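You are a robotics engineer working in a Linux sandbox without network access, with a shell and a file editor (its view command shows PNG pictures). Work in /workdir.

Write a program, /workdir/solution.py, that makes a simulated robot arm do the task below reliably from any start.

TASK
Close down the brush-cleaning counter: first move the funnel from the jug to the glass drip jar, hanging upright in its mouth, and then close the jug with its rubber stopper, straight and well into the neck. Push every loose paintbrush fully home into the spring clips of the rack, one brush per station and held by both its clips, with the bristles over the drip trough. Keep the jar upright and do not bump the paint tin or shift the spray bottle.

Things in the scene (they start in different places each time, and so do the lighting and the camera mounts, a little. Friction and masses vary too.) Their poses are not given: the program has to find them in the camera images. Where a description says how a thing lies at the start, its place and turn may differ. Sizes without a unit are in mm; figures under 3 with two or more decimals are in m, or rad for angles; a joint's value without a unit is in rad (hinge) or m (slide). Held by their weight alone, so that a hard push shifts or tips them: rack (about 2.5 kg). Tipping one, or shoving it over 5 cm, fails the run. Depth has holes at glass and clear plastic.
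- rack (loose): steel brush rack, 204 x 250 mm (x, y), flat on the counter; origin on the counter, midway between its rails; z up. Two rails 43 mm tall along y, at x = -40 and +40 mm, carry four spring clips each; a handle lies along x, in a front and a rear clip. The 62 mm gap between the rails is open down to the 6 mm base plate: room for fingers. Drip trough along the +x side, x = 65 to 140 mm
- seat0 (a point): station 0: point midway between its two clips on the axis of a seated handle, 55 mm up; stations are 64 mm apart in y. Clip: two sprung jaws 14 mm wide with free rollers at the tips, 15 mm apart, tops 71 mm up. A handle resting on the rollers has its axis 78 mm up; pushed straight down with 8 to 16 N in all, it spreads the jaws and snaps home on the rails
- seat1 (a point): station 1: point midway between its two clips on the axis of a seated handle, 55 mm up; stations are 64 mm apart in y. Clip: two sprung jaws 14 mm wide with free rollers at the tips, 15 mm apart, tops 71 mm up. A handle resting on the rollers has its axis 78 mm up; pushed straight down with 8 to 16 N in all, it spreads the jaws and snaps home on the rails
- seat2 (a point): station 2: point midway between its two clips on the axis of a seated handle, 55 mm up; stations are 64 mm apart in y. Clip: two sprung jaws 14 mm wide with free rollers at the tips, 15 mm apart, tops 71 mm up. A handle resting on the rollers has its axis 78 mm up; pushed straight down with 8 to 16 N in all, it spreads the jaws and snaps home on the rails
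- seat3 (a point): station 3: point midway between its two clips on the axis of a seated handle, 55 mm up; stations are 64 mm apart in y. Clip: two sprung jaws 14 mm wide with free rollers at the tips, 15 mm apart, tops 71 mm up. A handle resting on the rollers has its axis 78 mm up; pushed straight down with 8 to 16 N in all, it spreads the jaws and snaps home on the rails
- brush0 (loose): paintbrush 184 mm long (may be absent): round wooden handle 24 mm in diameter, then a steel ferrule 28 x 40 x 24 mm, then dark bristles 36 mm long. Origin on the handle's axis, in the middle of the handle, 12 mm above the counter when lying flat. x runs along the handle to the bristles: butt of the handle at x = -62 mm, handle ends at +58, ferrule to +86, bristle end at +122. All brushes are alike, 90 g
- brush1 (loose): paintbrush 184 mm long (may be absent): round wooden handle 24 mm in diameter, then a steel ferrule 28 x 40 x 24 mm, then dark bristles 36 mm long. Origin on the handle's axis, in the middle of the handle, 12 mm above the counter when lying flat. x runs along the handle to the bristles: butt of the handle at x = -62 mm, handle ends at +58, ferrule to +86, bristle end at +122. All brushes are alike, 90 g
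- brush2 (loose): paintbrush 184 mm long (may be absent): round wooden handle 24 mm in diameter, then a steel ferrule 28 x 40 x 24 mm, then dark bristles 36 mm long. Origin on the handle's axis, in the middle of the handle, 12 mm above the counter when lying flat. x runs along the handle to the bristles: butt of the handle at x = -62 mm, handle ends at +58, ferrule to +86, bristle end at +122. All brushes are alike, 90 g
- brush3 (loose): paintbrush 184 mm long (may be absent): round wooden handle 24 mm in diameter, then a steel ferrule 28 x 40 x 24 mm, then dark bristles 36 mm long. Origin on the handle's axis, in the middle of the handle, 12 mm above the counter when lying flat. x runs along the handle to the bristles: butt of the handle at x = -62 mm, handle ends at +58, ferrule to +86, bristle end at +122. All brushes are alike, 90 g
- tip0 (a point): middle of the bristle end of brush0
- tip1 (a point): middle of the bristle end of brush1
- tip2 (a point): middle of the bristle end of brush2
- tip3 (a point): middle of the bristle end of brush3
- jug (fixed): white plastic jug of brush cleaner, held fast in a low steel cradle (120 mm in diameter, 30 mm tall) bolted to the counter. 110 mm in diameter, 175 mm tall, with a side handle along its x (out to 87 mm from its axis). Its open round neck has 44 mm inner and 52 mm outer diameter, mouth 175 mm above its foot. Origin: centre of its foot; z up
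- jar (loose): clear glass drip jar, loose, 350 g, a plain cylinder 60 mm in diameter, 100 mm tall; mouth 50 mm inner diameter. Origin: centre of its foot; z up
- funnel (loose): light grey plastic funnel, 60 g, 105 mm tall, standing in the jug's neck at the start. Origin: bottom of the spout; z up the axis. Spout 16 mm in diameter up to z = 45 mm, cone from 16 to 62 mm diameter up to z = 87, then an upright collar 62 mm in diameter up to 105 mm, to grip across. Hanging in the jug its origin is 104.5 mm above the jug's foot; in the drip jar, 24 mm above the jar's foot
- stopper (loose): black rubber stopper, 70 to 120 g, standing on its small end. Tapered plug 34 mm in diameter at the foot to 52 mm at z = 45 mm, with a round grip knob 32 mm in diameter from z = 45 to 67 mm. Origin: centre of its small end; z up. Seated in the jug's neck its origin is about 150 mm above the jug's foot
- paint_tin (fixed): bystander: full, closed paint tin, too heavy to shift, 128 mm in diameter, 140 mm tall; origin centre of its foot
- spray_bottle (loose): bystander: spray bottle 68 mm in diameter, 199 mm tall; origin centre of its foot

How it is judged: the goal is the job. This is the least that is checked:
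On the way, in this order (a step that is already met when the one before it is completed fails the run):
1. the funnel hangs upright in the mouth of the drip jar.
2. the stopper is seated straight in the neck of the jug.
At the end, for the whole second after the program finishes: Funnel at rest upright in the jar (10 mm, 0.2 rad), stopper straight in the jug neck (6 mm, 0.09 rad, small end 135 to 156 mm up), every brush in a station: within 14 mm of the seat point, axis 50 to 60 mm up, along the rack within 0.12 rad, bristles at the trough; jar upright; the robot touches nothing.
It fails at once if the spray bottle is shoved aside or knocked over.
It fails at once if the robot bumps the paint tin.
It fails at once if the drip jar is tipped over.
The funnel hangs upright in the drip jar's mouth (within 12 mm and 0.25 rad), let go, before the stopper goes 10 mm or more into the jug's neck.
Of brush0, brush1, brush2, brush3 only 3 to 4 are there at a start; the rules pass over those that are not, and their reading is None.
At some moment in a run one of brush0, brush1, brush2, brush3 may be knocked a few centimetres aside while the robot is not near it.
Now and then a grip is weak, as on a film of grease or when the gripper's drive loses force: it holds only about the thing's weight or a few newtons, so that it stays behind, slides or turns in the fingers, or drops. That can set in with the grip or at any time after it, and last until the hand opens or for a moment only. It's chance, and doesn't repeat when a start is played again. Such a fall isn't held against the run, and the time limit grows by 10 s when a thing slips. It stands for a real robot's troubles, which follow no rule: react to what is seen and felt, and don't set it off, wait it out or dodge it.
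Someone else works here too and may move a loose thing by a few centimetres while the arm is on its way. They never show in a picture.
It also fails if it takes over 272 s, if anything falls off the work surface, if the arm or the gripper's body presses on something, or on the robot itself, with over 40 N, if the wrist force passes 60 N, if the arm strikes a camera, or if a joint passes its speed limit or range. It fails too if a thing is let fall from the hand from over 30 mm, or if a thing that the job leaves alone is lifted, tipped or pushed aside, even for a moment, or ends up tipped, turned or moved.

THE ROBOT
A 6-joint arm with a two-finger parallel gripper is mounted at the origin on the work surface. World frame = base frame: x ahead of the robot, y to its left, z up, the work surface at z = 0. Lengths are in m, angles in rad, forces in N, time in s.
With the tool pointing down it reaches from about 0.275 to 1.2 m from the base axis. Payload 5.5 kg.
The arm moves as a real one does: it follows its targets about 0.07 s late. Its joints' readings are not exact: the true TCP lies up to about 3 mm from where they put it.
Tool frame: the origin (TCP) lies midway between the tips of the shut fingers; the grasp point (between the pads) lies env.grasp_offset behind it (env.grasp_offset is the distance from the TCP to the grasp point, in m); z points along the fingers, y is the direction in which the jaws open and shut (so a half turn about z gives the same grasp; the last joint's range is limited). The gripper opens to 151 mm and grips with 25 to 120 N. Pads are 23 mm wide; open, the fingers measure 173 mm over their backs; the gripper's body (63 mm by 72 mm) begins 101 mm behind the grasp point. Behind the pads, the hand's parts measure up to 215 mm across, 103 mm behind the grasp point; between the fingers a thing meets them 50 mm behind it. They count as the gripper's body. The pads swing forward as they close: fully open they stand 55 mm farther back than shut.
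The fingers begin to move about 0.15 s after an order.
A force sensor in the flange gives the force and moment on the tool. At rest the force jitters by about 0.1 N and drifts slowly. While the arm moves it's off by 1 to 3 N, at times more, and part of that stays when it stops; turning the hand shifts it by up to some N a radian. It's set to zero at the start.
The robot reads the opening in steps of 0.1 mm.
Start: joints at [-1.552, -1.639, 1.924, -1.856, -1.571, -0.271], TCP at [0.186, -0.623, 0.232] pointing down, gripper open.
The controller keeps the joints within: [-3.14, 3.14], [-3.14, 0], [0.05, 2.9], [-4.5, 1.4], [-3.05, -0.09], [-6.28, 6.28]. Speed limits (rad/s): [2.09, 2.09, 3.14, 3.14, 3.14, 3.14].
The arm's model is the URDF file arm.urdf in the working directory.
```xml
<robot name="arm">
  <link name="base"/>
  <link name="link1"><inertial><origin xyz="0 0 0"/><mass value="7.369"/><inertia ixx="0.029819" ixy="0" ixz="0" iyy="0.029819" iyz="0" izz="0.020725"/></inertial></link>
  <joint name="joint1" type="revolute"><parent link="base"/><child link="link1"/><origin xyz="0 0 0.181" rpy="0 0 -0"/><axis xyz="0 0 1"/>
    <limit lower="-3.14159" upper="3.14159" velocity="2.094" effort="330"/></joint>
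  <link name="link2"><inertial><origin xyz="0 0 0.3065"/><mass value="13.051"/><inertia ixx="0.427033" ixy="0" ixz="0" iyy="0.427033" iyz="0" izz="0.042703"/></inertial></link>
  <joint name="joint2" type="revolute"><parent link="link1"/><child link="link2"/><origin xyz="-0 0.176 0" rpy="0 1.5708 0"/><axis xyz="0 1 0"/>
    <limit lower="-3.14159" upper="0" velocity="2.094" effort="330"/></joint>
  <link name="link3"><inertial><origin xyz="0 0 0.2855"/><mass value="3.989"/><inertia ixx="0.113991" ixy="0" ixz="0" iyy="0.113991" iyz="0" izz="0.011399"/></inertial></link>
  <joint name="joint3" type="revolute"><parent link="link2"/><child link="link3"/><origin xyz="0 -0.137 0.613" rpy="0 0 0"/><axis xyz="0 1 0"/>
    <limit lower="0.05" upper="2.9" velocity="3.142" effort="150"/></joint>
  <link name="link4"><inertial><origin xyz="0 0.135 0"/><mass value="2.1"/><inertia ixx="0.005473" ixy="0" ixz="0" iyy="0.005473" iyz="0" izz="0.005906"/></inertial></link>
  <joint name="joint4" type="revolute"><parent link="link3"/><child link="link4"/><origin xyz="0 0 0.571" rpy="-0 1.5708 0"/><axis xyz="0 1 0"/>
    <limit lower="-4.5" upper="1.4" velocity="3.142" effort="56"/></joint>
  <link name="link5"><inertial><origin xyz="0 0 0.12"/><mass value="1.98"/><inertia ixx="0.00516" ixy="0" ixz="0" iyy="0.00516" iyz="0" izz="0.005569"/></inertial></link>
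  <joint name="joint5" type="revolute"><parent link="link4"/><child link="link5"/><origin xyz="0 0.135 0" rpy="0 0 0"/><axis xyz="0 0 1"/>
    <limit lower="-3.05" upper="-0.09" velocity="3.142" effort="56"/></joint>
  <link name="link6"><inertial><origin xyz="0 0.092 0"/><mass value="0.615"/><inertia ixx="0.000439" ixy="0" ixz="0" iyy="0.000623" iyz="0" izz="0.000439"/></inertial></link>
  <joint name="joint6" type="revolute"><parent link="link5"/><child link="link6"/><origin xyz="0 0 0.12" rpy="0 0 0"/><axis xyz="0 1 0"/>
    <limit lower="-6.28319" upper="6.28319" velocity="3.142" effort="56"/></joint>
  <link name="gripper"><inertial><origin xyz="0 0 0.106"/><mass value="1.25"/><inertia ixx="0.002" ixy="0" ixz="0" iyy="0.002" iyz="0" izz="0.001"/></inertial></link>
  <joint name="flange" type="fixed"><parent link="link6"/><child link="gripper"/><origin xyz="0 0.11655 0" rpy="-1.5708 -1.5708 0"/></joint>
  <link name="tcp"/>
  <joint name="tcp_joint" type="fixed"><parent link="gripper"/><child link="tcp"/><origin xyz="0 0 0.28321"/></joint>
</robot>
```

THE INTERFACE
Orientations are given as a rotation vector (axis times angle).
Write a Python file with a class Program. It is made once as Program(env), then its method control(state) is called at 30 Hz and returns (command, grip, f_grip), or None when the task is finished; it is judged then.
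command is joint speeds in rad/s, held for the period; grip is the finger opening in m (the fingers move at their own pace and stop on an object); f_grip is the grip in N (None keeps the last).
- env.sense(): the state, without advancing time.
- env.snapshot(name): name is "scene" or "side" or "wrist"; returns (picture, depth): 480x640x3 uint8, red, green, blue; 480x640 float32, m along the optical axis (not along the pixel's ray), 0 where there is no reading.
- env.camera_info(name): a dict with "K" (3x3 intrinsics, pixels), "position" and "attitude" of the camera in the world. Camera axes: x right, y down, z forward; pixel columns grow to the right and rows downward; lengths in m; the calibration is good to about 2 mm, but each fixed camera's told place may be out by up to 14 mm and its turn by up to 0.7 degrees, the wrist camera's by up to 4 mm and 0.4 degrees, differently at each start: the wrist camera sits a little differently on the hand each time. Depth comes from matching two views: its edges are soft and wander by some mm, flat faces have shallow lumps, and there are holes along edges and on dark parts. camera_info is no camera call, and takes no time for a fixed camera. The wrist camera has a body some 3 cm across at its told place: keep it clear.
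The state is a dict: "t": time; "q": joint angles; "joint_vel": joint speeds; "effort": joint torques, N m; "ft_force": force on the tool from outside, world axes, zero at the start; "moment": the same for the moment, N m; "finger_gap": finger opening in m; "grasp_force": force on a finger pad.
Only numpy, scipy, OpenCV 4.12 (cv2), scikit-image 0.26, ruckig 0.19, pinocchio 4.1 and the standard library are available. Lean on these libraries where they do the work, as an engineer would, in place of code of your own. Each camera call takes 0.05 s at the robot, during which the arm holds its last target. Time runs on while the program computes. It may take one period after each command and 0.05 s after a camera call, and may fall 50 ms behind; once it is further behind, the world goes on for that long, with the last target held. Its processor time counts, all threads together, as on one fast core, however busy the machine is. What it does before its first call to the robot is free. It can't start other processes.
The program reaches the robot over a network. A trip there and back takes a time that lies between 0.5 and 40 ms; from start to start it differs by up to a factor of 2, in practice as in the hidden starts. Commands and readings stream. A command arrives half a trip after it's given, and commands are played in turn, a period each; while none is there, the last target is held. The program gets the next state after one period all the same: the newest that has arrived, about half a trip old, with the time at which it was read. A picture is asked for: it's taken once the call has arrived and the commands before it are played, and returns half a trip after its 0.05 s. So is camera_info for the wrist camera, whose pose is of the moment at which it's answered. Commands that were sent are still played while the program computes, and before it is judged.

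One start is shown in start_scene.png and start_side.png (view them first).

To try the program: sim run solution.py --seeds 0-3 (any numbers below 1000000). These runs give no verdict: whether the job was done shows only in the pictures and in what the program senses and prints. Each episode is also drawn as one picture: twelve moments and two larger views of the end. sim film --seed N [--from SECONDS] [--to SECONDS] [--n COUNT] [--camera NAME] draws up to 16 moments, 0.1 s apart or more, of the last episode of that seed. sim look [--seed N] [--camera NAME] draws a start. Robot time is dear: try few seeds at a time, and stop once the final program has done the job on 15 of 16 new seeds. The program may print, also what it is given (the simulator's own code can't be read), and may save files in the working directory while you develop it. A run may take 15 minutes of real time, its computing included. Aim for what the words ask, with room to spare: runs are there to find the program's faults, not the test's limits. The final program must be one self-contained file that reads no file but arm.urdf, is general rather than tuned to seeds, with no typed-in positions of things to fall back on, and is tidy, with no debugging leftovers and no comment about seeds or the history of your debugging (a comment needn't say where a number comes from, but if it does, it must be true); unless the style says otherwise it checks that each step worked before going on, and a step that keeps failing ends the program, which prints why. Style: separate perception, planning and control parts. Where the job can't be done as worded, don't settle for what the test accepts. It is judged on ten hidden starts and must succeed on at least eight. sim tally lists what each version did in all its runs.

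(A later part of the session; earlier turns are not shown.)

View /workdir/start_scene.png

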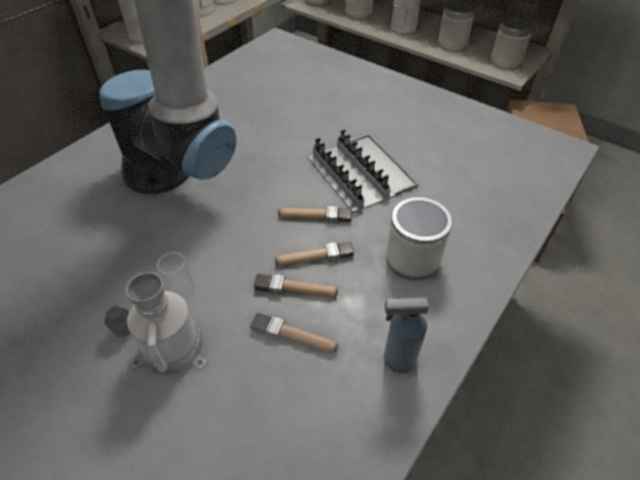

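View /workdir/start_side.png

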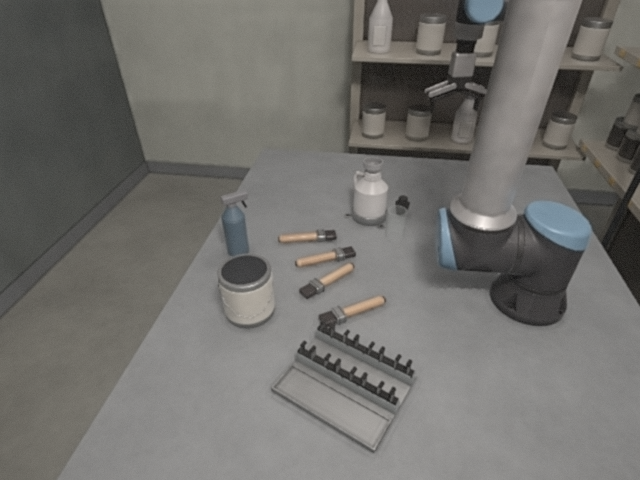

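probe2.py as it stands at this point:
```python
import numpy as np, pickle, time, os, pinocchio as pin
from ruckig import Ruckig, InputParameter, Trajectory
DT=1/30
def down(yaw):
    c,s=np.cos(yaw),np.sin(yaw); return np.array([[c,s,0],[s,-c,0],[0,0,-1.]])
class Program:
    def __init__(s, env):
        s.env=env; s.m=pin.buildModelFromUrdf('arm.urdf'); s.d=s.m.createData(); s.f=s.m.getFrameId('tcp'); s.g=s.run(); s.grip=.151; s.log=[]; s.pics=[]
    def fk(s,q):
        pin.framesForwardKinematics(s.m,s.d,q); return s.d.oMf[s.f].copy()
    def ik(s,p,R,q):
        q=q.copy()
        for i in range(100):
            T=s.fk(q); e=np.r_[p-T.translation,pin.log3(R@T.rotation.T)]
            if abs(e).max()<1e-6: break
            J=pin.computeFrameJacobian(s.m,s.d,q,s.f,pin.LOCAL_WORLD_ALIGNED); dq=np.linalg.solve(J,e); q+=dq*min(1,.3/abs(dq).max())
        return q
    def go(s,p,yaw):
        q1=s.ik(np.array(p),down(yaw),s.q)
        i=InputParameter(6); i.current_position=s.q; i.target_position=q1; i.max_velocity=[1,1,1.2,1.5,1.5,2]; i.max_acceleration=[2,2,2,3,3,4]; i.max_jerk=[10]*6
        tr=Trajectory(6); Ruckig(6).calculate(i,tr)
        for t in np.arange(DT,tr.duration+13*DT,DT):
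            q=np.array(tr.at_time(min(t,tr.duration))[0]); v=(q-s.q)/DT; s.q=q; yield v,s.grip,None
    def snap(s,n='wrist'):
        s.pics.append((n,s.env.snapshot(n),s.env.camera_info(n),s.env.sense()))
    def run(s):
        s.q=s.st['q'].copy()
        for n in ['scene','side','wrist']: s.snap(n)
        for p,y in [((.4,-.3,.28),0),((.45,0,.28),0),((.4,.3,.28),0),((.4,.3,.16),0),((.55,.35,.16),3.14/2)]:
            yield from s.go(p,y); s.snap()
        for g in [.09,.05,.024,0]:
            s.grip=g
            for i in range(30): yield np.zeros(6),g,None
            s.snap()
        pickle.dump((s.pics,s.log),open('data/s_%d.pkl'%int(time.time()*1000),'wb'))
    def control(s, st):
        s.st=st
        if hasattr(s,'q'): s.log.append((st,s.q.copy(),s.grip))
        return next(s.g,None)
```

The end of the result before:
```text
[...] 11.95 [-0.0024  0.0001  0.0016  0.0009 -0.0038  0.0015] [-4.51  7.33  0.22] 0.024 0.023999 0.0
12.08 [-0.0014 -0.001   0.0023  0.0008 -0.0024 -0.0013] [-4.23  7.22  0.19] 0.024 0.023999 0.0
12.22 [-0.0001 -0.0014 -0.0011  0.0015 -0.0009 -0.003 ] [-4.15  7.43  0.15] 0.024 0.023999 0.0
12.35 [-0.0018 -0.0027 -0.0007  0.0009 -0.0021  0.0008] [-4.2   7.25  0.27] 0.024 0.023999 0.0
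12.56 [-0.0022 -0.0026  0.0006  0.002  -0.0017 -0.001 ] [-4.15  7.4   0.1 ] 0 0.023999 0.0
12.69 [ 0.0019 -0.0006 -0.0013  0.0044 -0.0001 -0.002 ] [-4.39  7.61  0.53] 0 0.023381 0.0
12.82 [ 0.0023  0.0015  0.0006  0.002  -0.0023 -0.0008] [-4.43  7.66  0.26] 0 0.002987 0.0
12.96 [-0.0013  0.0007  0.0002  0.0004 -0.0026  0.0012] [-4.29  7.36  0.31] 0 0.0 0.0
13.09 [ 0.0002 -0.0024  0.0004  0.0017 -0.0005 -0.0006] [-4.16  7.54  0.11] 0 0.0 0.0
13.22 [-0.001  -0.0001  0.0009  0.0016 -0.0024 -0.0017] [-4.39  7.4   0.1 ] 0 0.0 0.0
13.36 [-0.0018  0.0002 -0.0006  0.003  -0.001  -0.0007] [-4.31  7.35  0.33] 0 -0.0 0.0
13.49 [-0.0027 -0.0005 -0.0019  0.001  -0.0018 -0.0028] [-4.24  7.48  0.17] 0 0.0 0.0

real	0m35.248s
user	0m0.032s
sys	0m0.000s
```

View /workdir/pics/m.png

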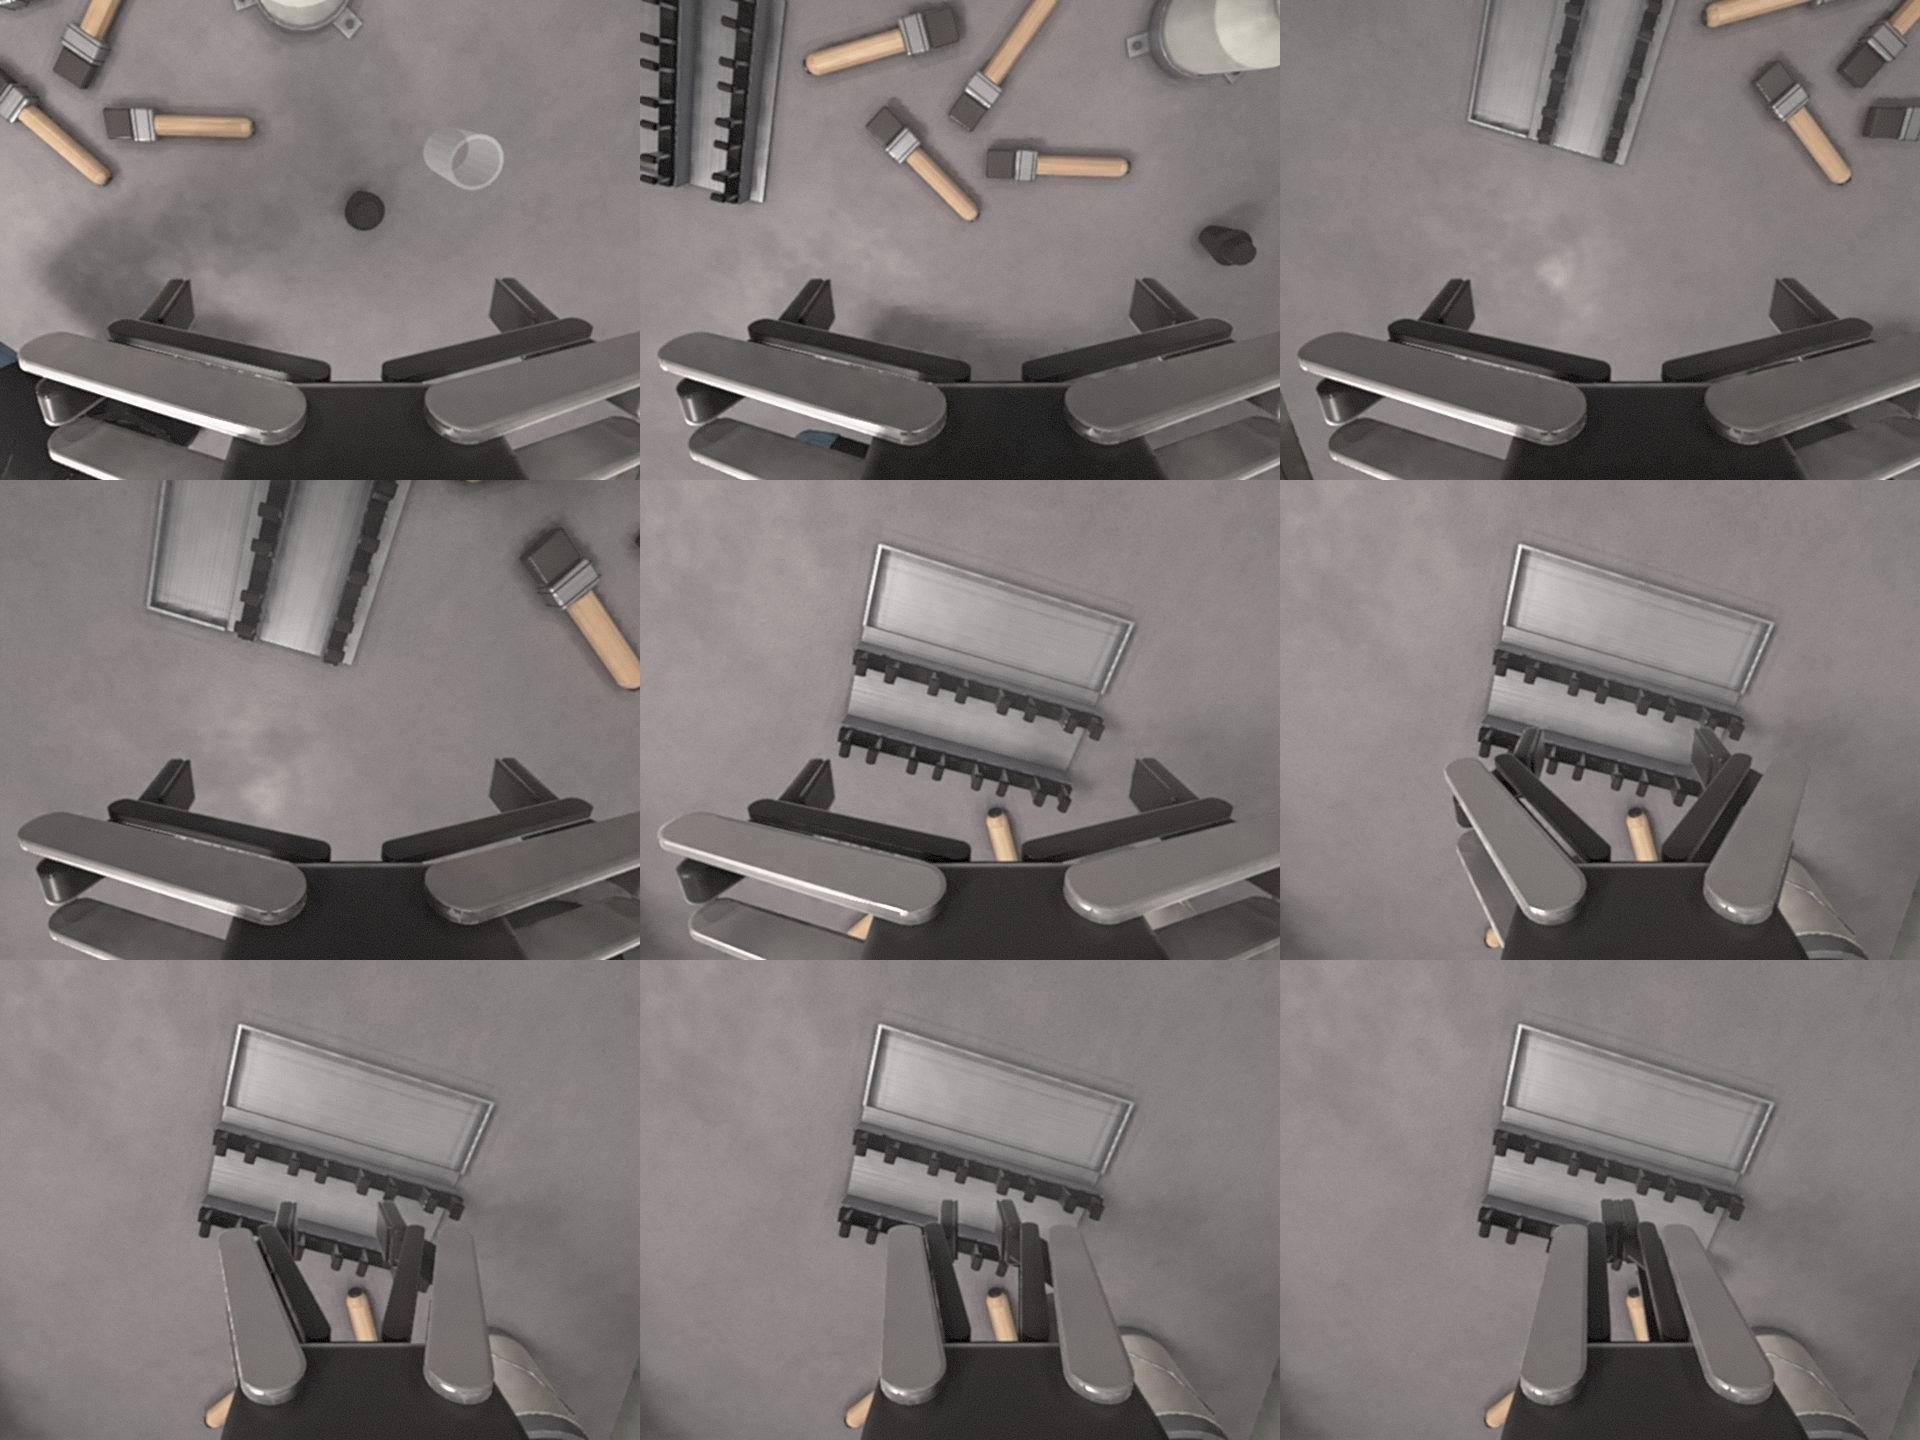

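```bash
cd /workdir; cat > an2.py <<'E'
import cv2,numpy as np,pickle,glob,pinocchio as pin
from scipy.spatial.transform import Rotation as Ro
np.set_printoptions(precision=4,suppress=True,linewidth=170)
m=pin.buildModelFromUrdf('arm.urdf');da=m.createData()
def cloud(p):
    n,(c,z),i,st=p;K=i['K'];R=Ro.from_rotvec(i['attitude']).as_matrix()
    v,u=np.mgrid[:480,:640]
    P=np.stack([(u-K[0,2])/K[0,0]*z,(v-K[1,2])/K[0,0]*z,z],-1)@R.T+i['position']
    pin.framesForwardKinematics(m,da,st['q']);T=da.oMf[m.getFrameId('tcp')]
    return P,(P-T.translation)@T.rotation,c,z
def plot(a,b,col,lim,s=3000):
    im=np.full((int((lim[3]-lim[2])*s),int((lim[1]-lim[0])*s),3),255,'u1')
    for g in np.arange(-1,1,.01):
        cc=(0,0,255) if abs(g)<1e-6 else (225,225,225)
        cv2.line(im,(int((g-lim[0])*s),0),(int((g-lim[0])*s),9999),cc);cv2.line(im,(0,int((lim[3]-g)*s)),(9999,int((lim[3]-g)*s)),cc)
    u=((a-lim[0])*s).astype(int);v=((lim[3]-b)*s).astype(int);k=(u>=0)&(v>=0)&(u<im.shape[1]-1)&(v<im.shape[0]-1)
    for du in (0,1):
      for dv in (0,1): im[v[k]+dv,u[k]+du]=col[k][:,::-1]
    return im
if __name__=='__main__':
  fs=sorted(glob.glob('data/s_*'))
  for f in fs:
    pics,log=pickle.load(open(f,'rb'))
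    for p in pics[2:]:
      P,Q,c,z=cloud(p);k=(z>0)&(abs(P[...,2])<.012)
      for it in range(4):
        A=np.c_[P[k][:,:2]-p[2]['position'][:2],np.ones(k.sum())];co=np.linalg.lstsq(A,P[k][:,2],rcond=None)[0]
        h=P[...,2]-(P[...,:2]-p[2]['position'][:2])@co[:2]-co[2];s=h[k].std();k&=abs(h)<2.5*s
      t=Q[(z>0)&(Q[...,2]<.02)&(Q[...,2]>-.1)]
      t=t[t[:,2]>np.percentile(t[:,2],99)-.02]
      print(co*1000,round(s*1000,2),p[3]['finger_gap'],np.percentile(t[:,2],[50,95,99]),np.percentile(t[:,0],[50,90]),np.percentile(t[:,1],[5,95]).mean())
    print()
  pics,log=pickle.load(open(fs[0],'rb'))
  r=[]
  for p in pics[7:11]:
    P,Q,c,z=cloud(p);k=(z>0)&(Q[...,2]<.03)
    r.append(np.vstack([plot(Q[k][:,1],-Q[k][:,2],c[k],[-.12,.12,-.02,.16],2000),plot(Q[k][:,0],-Q[k][:,2],c[k],[-.12,.12,-.02,.16],2000)]))
  cv2.imwrite('pics/m.png',np.hstack(r))
  P,Q,c,z=cloud(pics[7]);k=(z>0)&(P[...,2]<.1)
  col=cv2.applyColorMap(np.clip(P[...,2]/.08*255,0,255).astype('u1'),cv2.COLORMAP_TURBO);col[z==0]=0
  cv2.imwrite('pics/m2.png',np.hstack([cv2.resize(x[40:350,170:520],None,fx=2.7,fy=2.7,interpolation=cv2.INTER_CUBIC) for x in (c[...,::-1],col)]))
E
python an2.py
```

View /workdir/pics/m.png

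View /workdir/pics/m2.png

```text
[-1.2966  2.2832  1.4929] 0.86 0.15079199999999998 [-0.006   0.017   0.0181] [-0.0683 -0.0175] -0.004129783205313667
[-3.8822  0.7303  0.5751] 0.93 0.15079199999999998 [-0.0061  0.0181  0.0188] [-0.0807 -0.0238] -0.017307480452779037
[-2.7815 -0.2903  0.464 ] 0.98 0.15079199999999998 [-0.0133  0.0165  0.019 ] [-0.0913 -0.0167] -0.0018064926027401423
[-0.8882 -0.6632  0.9068] 1.01 0.15079199999999998 [-0.0133  0.017   0.0188] [-0.074 -0.028] -0.012356534261103405
[-0.5014 -0.4296  1.1939] 0.92 0.15079199999999998 [-0.0048  0.0163  0.019 ] [-0.0867 -0.0201] -0.0003772436449899913
[-0.9465 -3.7326  1.7106] 1.03 0.15079199999999998 [-0.0054  0.0177  0.0195] [-0.0843 -0.0207] 0.0028411539262698238
[-1.0375 -3.6529  1.6563] 0.93 0.09002199999999999 [0.0174 0.0193 0.0198] [-0.2239 -0.192 ] 0.09026778911696806
[-1.0668 -3.6097  1.631 ] 0.9 0.049955 [0.0173 0.0196 0.0199] [-0.2231 -0.0168] 0.09416538589862103
[-1.081  -3.6977  1.6186] 0.88 0.023999 [0.0173 0.0194 0.0199] [-0.2232 -0.0074] 0.10114652377241805
[-1.069  -3.6786  1.62  ] 0.88 -0.0 [0.0174 0.0196 0.0199] [-0.2233 -0.0489] 0.10780371819077958

[-5.5841 -0.9155  1.3893] 0.86 0.15079199999999998 [-0.0208  0.0139  0.019 ] [-0.0619 -0.0104] -0.006328391536245134
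[-1.942  -4.3505  0.5818] 0.93 0.15079199999999998 [-0.0094  0.0144  0.018 ] [-0.0675 -0.0179] 0.0007998637437297701
[-0.7436 -4.8783  0.561 ] 1.06 0.15079199999999998 [-0.0028  0.0162  0.0188] [-0.0827 -0.0183] 0.00589308147313837
[ 0.9232 -5.7477  0.9382] 1.07 0.15079199999999998 [-0.0141  0.0136  0.0187] [-0.0626 -0.0148] 0.008299622308477028
[ 2.1483 -5.4118  1.2788] 1.22 0.15079199999999998 [-0.0033  0.0155  0.0192] [-0.0833 -0.0206] -0.008400135095169473
[ 3.6523 -1.9481  1.4671] 0.99 0.15079199999999998 [-0.0098  0.0182  0.0198] [-0.0665 -0.0142] 0.009361268680569412
[ 3.8073 -1.8889  1.4145] 0.89 0.09002199999999999 [-0.0162  0.0133  0.0191] [-0.0038  0.0076] 0.007691902753612707
[ 3.8502 -1.8975  1.3916] 0.87 0.049955 [-0.0116  0.0119  0.0189] [0.0037 0.0085] 0.014065216336348892
[ 3.866  -1.8162  1.4074] 0.87 0.023999 [-0.01    0.0153  0.0184] [0.0048 0.0085] 0.003931333039326072
[ 3.8316 -1.8568  1.3884] 0.87 0.0 [-0.0142  0.0055  0.0159] [0.0079 0.0092] 0.003147926751541282

[-0.0316  2.7491  2.517 ] 0.86 0.15079199999999998 [-0.0061  0.0162  0.0196] [-0.0738 -0.0125] -0.001163094103213247
[-4.1405  2.0225  1.5787] 0.92 0.15079199999999998 [-0.0047  0.0175  0.0191] [-0.074  -0.0191] -0.008729550493028829
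[-3.0675  1.028   1.4545] 0.94 0.15079199999999998 [-0.007   0.0156  0.0173] [-0.0621 -0.0172] 0.006013850297101941
[-0.8461  0.9475  2.0195] 1.07 0.15079199999999998 [-0.0132  0.0162  0.0186] [-0.0618 -0.0121] -0.0024150752906277606
[1.3988 2.3328 2.6792] 1.25 0.15079199999999998 [-0.0166  0.0158  0.0189] [-0.0592 -0.0091] 0.004470441502584618
[-3.1488 -1.0006  3.1711] 1.23 0.15079199999999998 [0.0158 0.0171 0.0181] [-0.1613 -0.1489] 0.1902760429112888
[-2.9243 -1.9417  3.0484] 1.1 0.09002199999999999 [0.0161 0.0178 0.0192] [-0.1686 -0.1361] 0.19115957238702305
[-2.8825 -2.0806  3.0222] 1.09 0.049955 [0.0161 0.0178 0.0193] [-0.1681 -0.1362] 0.19027024164225093
[-2.8483 -2.0888  3.0081] 1.07 0.023999 [0.0161 0.0178 0.0193] [-0.168  -0.1363] 0.1899320752498419
[-2.8333 -2.1599  3.0071] 1.08 -0.0 [0.0161 0.0178 0.0194] [-0.1682 -0.1364] 0.1905983990969783
```

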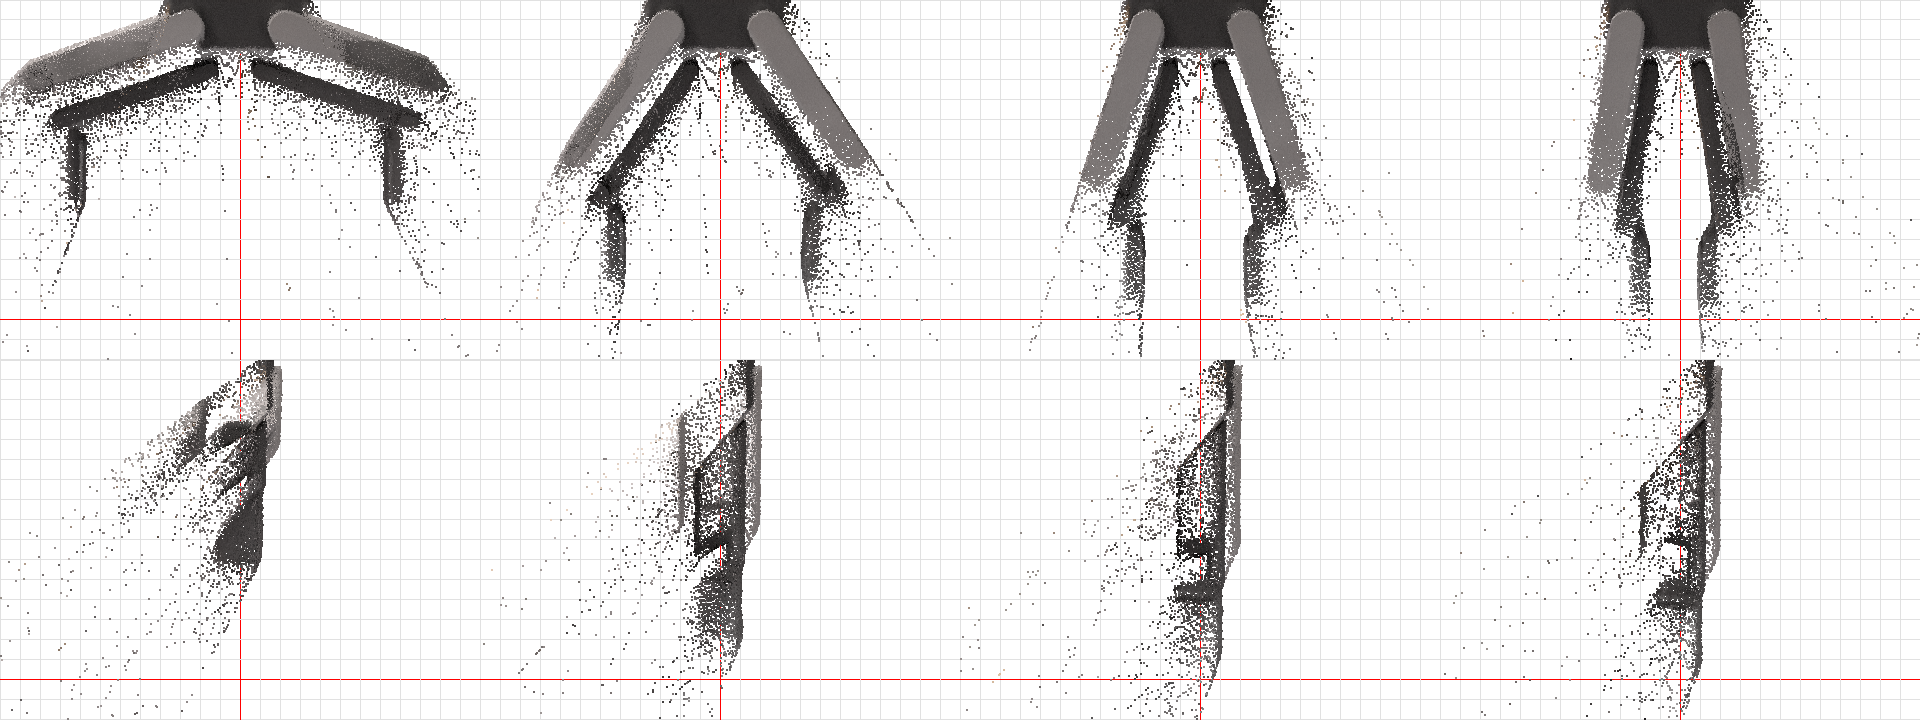

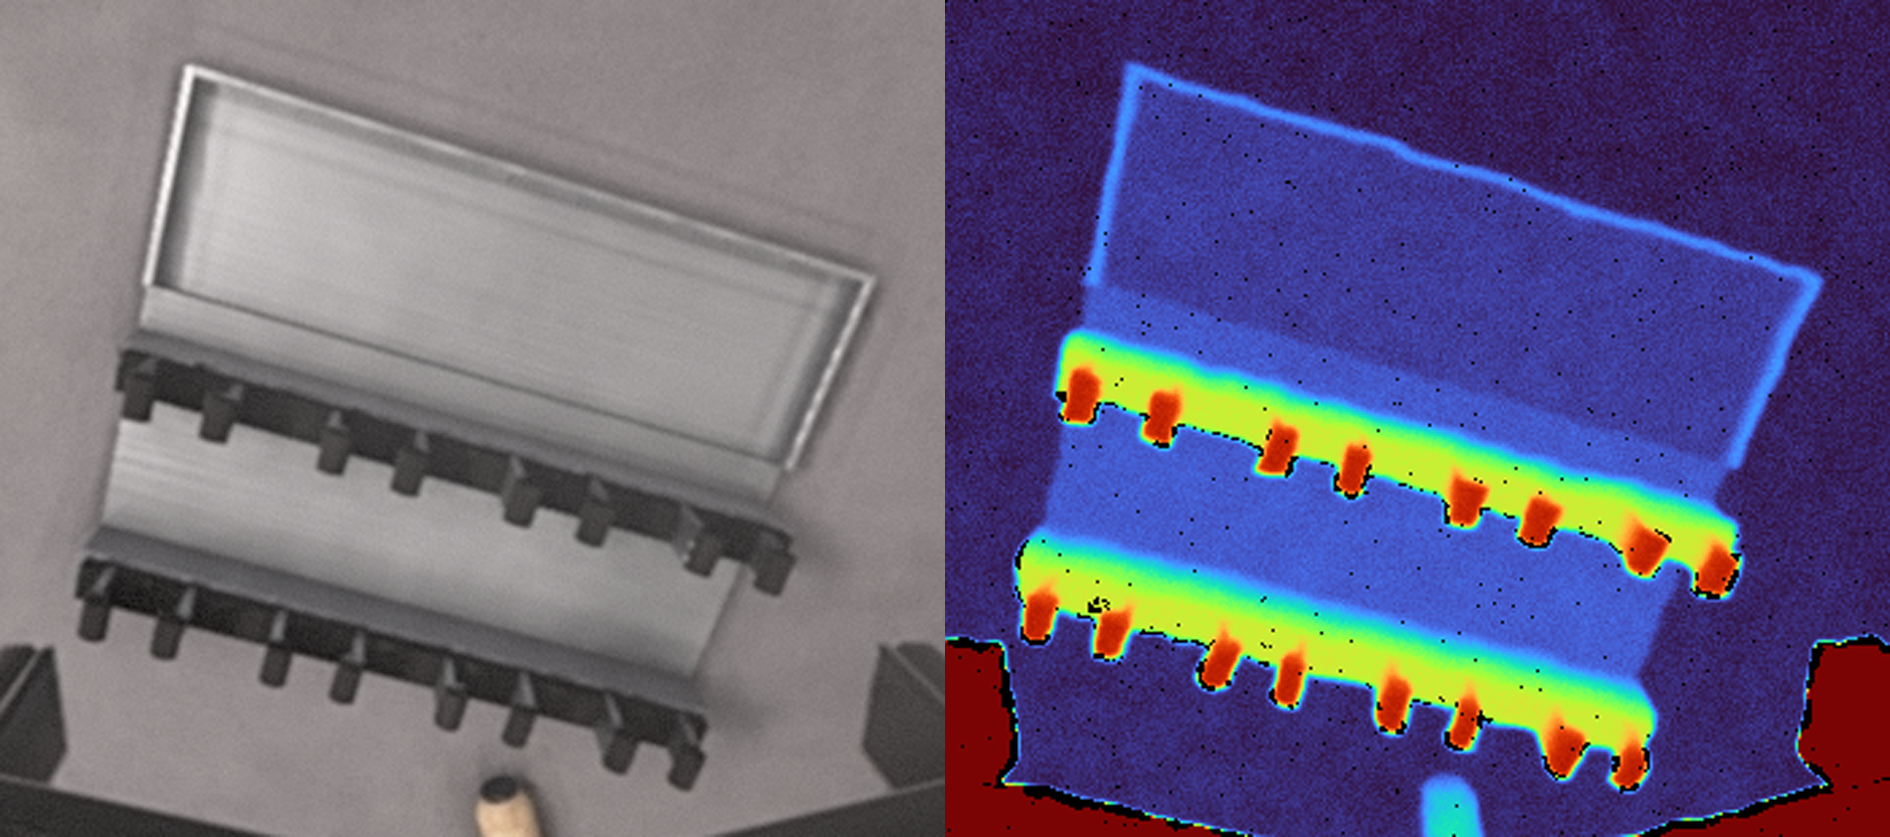

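```bash
cd /workdir; cat > an3.py <<'E'
from an2 import *
fs=sorted(glob.glob('data/s_*'))
r=[]
for f in fs:
  pics,log=pickle.load(open(f,'rb'))
  rr=[]
  for p in pics[:2]:
    P,Q,c,z=cloud(p)
    k=(z>0)&(P[...,2]>-.03)&(P[...,2]<.25)
    P=P[k];c=c[k];o=np.argsort(P[:,2]);rr.append(plot(P[o,0],P[o,1],c[o],[-.6,1.3,-1.3,1.2],300))
  r.append(np.vstack(rr))
cv2.imwrite('pics/m.png',np.hstack(r))
E
python an3.py
```

View /workdir/pics/m.png

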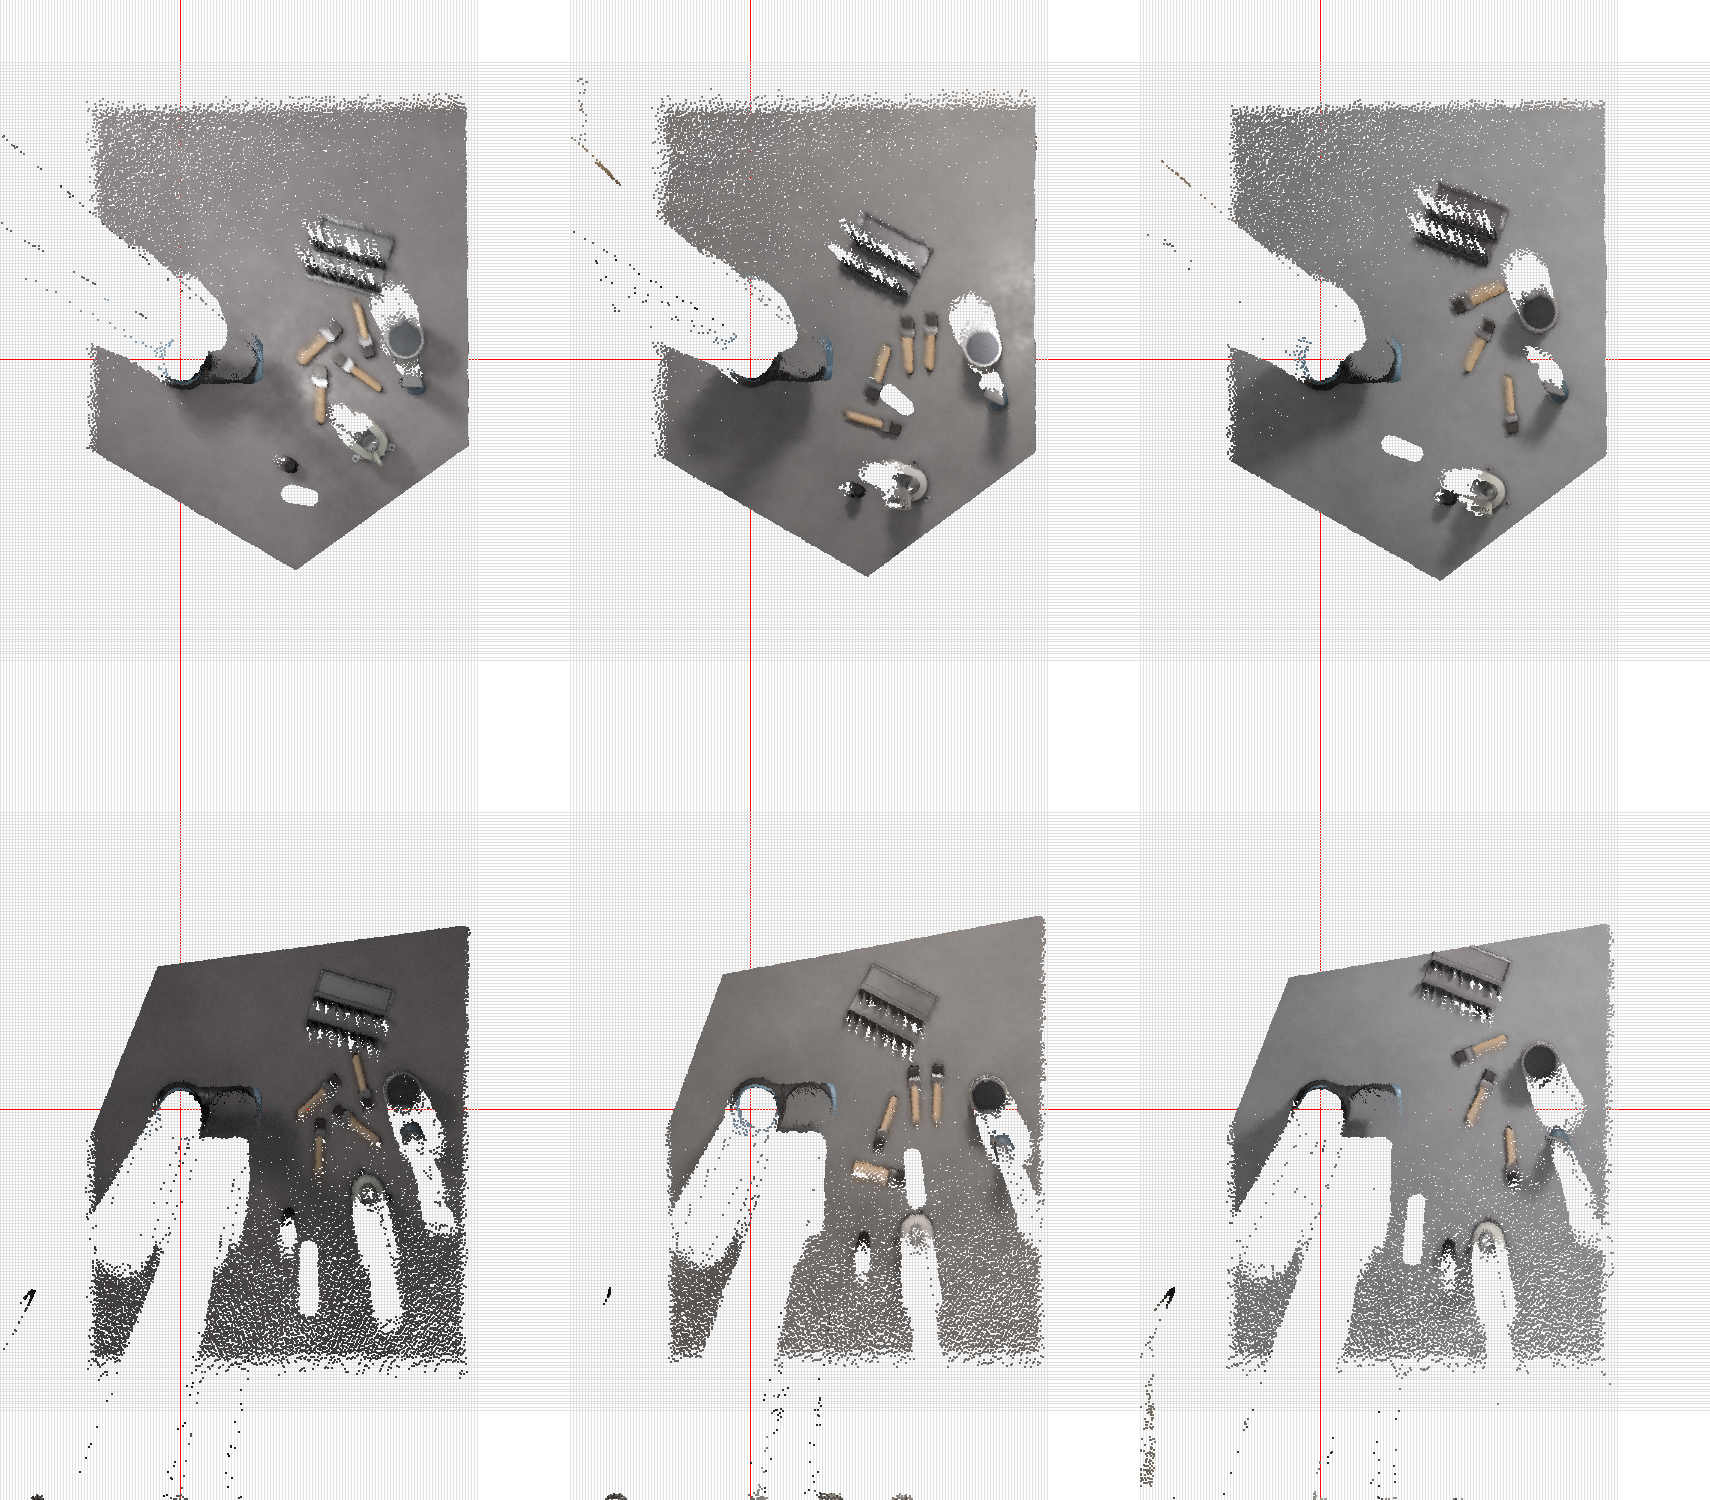

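```bash
cd /workdir; python - <<'E'
s=open('probe2.py').read()
a=s.index("        for p,y in");b=s.index("        pickle.dump")
s=s[:a]+'''        for p,y in [((.2,-.6,.3),0),((.62,-.28,.27),0),((.62,-.28,.27),-3.1415),((.77,.0,.3),-3.1415),((.36,-.35,.3),-1.57),((.36,-.35,.12),-1.57),((.5,-.55,.16),-1.57)]:
            yield from s.go(p,y); s.snap()
        for g,r in [(0,0),(.05,.004),(.09,.014)]:
            s.grip=g
            for i in range(35): yield np.zeros(6),g,None
            z=.008-r
            yield from s.go((.5,-.55,z),-1.57)
            f0=s.st['ft_force'].copy()
            while z>-.025:
                z-=.004*DT; q=s.ik(np.array([.5,-.55,z]),down(-1.57),s.q); v=(q-s.q)/DT; s.q=q; yield v,g,None
                f=s.st['ft_force']-f0
                if f[2]>1: print(g,'cmd %.2f meas %.2f'%(z*1e3,s.fk(s.st['q']).translation[2]*1e3),f.round(1))
                if f[2]>8: break
            for i in range(6):
                yield np.zeros(6),g,None
                print('  hold',s.fk(s.st['q']).translation[2]*1e3,(s.st['ft_force']-f0).round(1))
            yield from s.go((.5,-.55,.03),-1.57)
'''+s[b:].replace('s_%d','c_%d')
open('probe3.py','w').write(s)
E
sim run probe3.py --seeds 1
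cat > an4.py <<'E'
from an2 import *
pics,log=pickle.load(open(sorted(glob.glob('data/c_*'))[-1],'rb'))
r=[p[1][0][:,:,::-1] for p in pics[4:10]]
cv2.imwrite('pics/m.png',np.vstack([np.hstack(r[i:i+3]) for i in (0,3)]))
from scipy.optimize import least_squares
r=[]
for i,c0,zr,R in [(4,(.63,-.28),(.2,.215),.03),(5,(.63,-.28),(.2,.215),.03),(8,(.365,-.35),(.063,.075),0),(6,(.78,-.09),(.05,.11),.034),(6,(.75,.06),(.132,.145),0)]:
    P,Q,c,z=cloud(pics[i]);k=(z>0)&(np.linalg.norm(P[...,:2]-c0,axis=-1)<.085)&(P[...,2]<.225);P=P[k];c=c[k]
    t=P[(P[:,2]>zr[0])&(P[:,2]<zr[1])][:,:2]
    c1=least_squares(lambda c:np.linalg.norm(t-c,axis=1)-R,t.mean(0),loss='cauchy',f_scale=.002).x if R else t.mean(0)
    print(c1)
    r.append(plot(np.linalg.norm(P[:,:2]-c1,axis=1),P[:,2],c//2,[-.005,.095,-.01,.22],3800))
cv2.imwrite('pics/m2.png',np.hstack(r))
E
python an4.py
```

View /workdir/pics/m.png

View /workdir/pics/m2.png

```text
seed 1: ran (31.59 s)
  peaks (forces smoothed over 0.04 s; joint_speed as a share of its limit): {'wrist_N': 14.29, 'joint_speed': 0.63}
  printed:
    0 cmd 1.47 meas 1.81 [-0.9  2.1  5.3]
    0 cmd 1.33 meas 1.78 [-2.3  3.6  9.7]
      hold 1.7589383137043835 [-3.   5.  12.1]
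      hold 1.7581689167640024 [-3.3  5.7 12.9]
      hold 1.7645335968359266 [-3.3  5.2 12.4]
      hold 1.7715368105467033 [-3.4  5.  11.7]
      hold 1.7694228876268814 [-3.1  4.8 11.5]
      hold 1.7728984632793265 [-3.3  4.7 11.5]
    0.05 cmd -2.67 meas -2.32 [-0.6  3.4  6.3]
    0.05 cmd -2.80 meas -2.35 [-1.6  4.7  9.5]
      hold -2.3722973604669573 [-2.2  6.  12.3]
      hold -2.377361659002264 [-2.7  6.2 13. ]
      hold -2.366861097531703 [-2.4  6.1 12.3]
      hold -2.361719453908062 [-2.3  5.8 11.8]
      hold -2.3601833620616186 [-2.3  5.7 11.6]
      hold -2.3575425639585923 [-2.5  5.7 11.6]
    0.09 cmd -12.53 meas -12.24 [0.4 0.8 2. ]
    0.09 cmd -12.67 meas -12.30 [-0.7  3.4  6.9]
    0.09 cmd -12.80 meas -12.33 [-1.2  4.8  9.6]
      hold -12.356950848451953 [-1.8  6.1 12.7]
      hold -12.362897216872781 [-2.2  6.9 13.3]
      hold -12.357984085101636 [-2.1  6.7 12.6]
      hold -12.350534545419345 [-2.2  6.5 12.5]
      hold -12.348174334241458 [-2.1  6.3 12.1]
      hold -12.347175512117003 [-2.1  6.2 12. ]
seed 1 drawn, picture: /workdir/pics/film_6_1.png
1 run
[ 0.6235 -0.2686]
[ 0.6273 -0.275 ]
[ 0.3624 -0.3468]
[ 0.7775 -0.0815]
[0.7394 0.0656]
```

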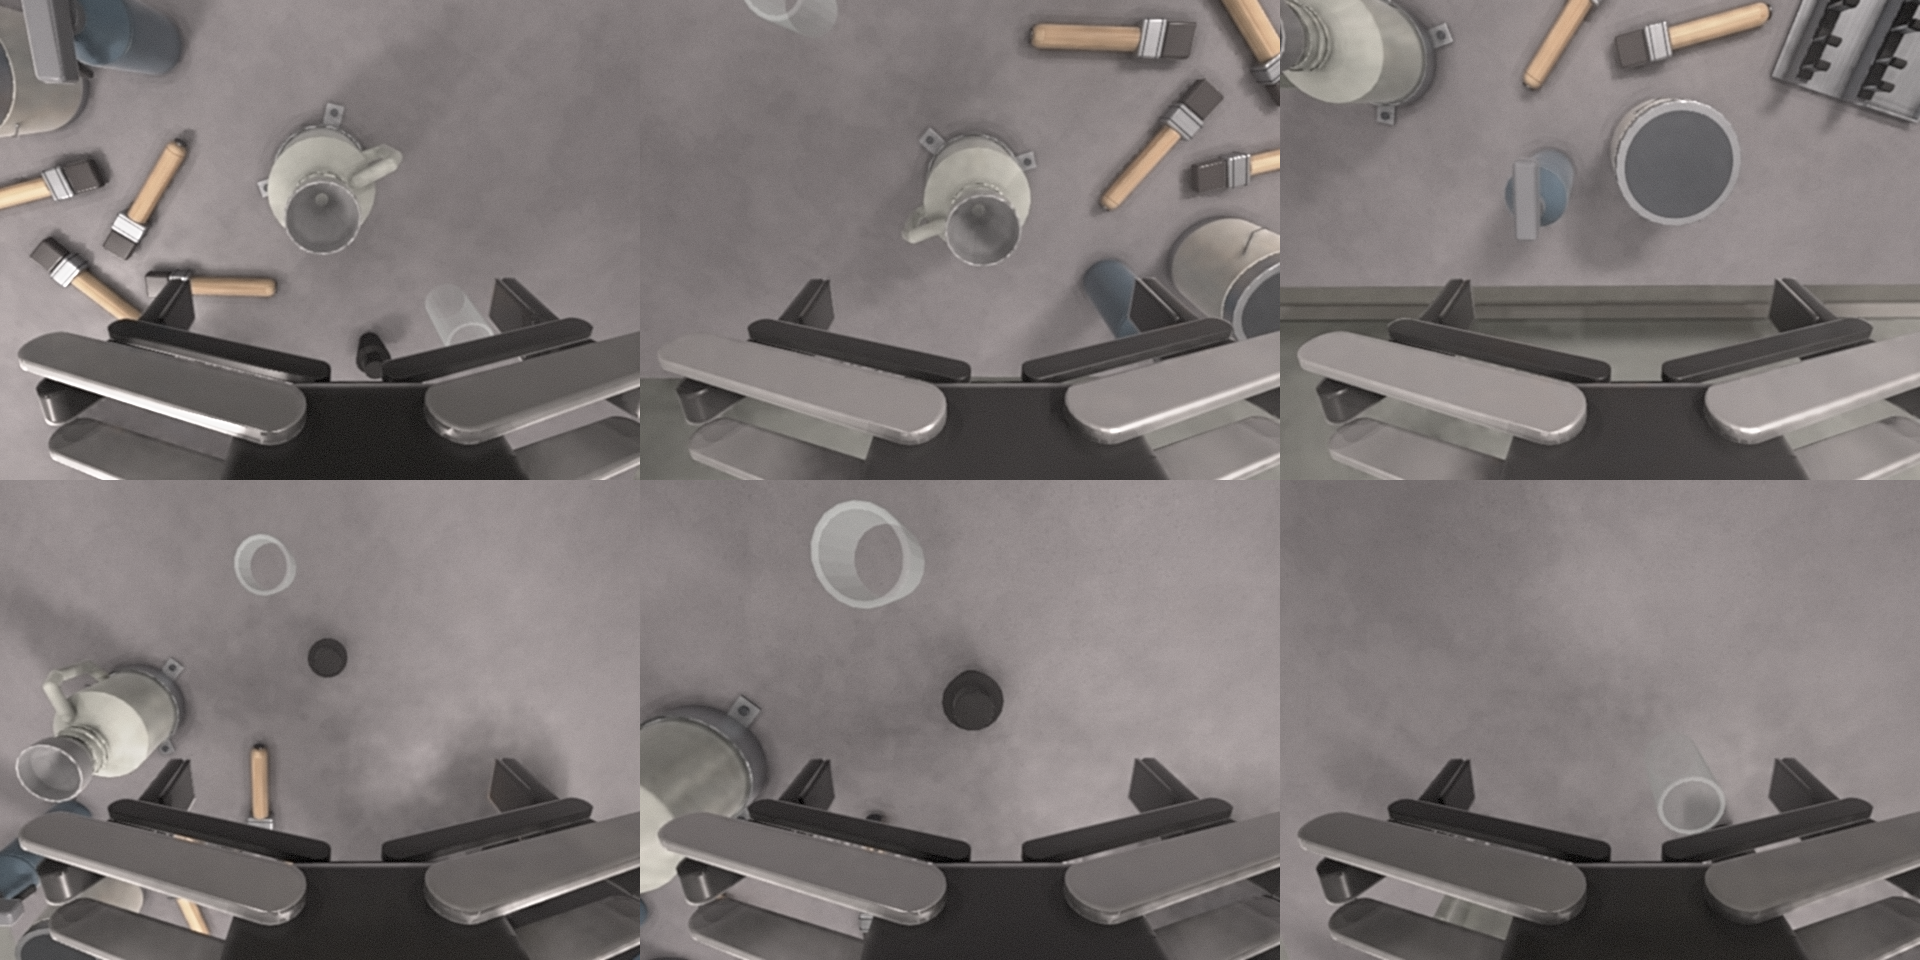

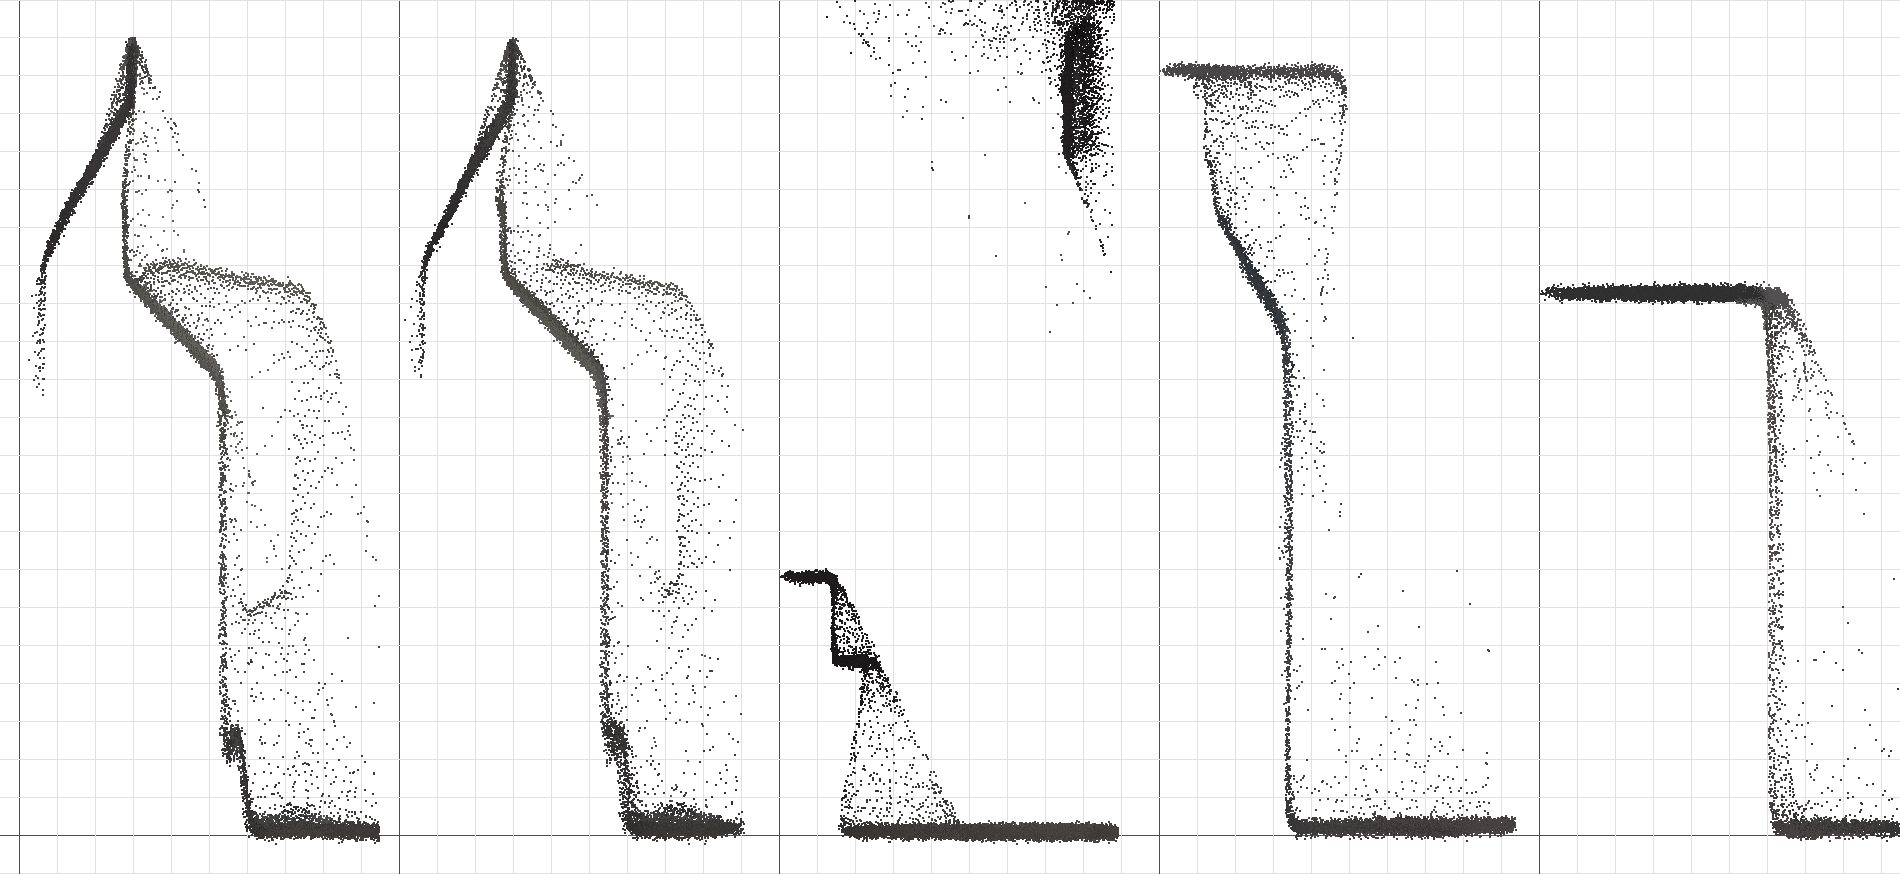

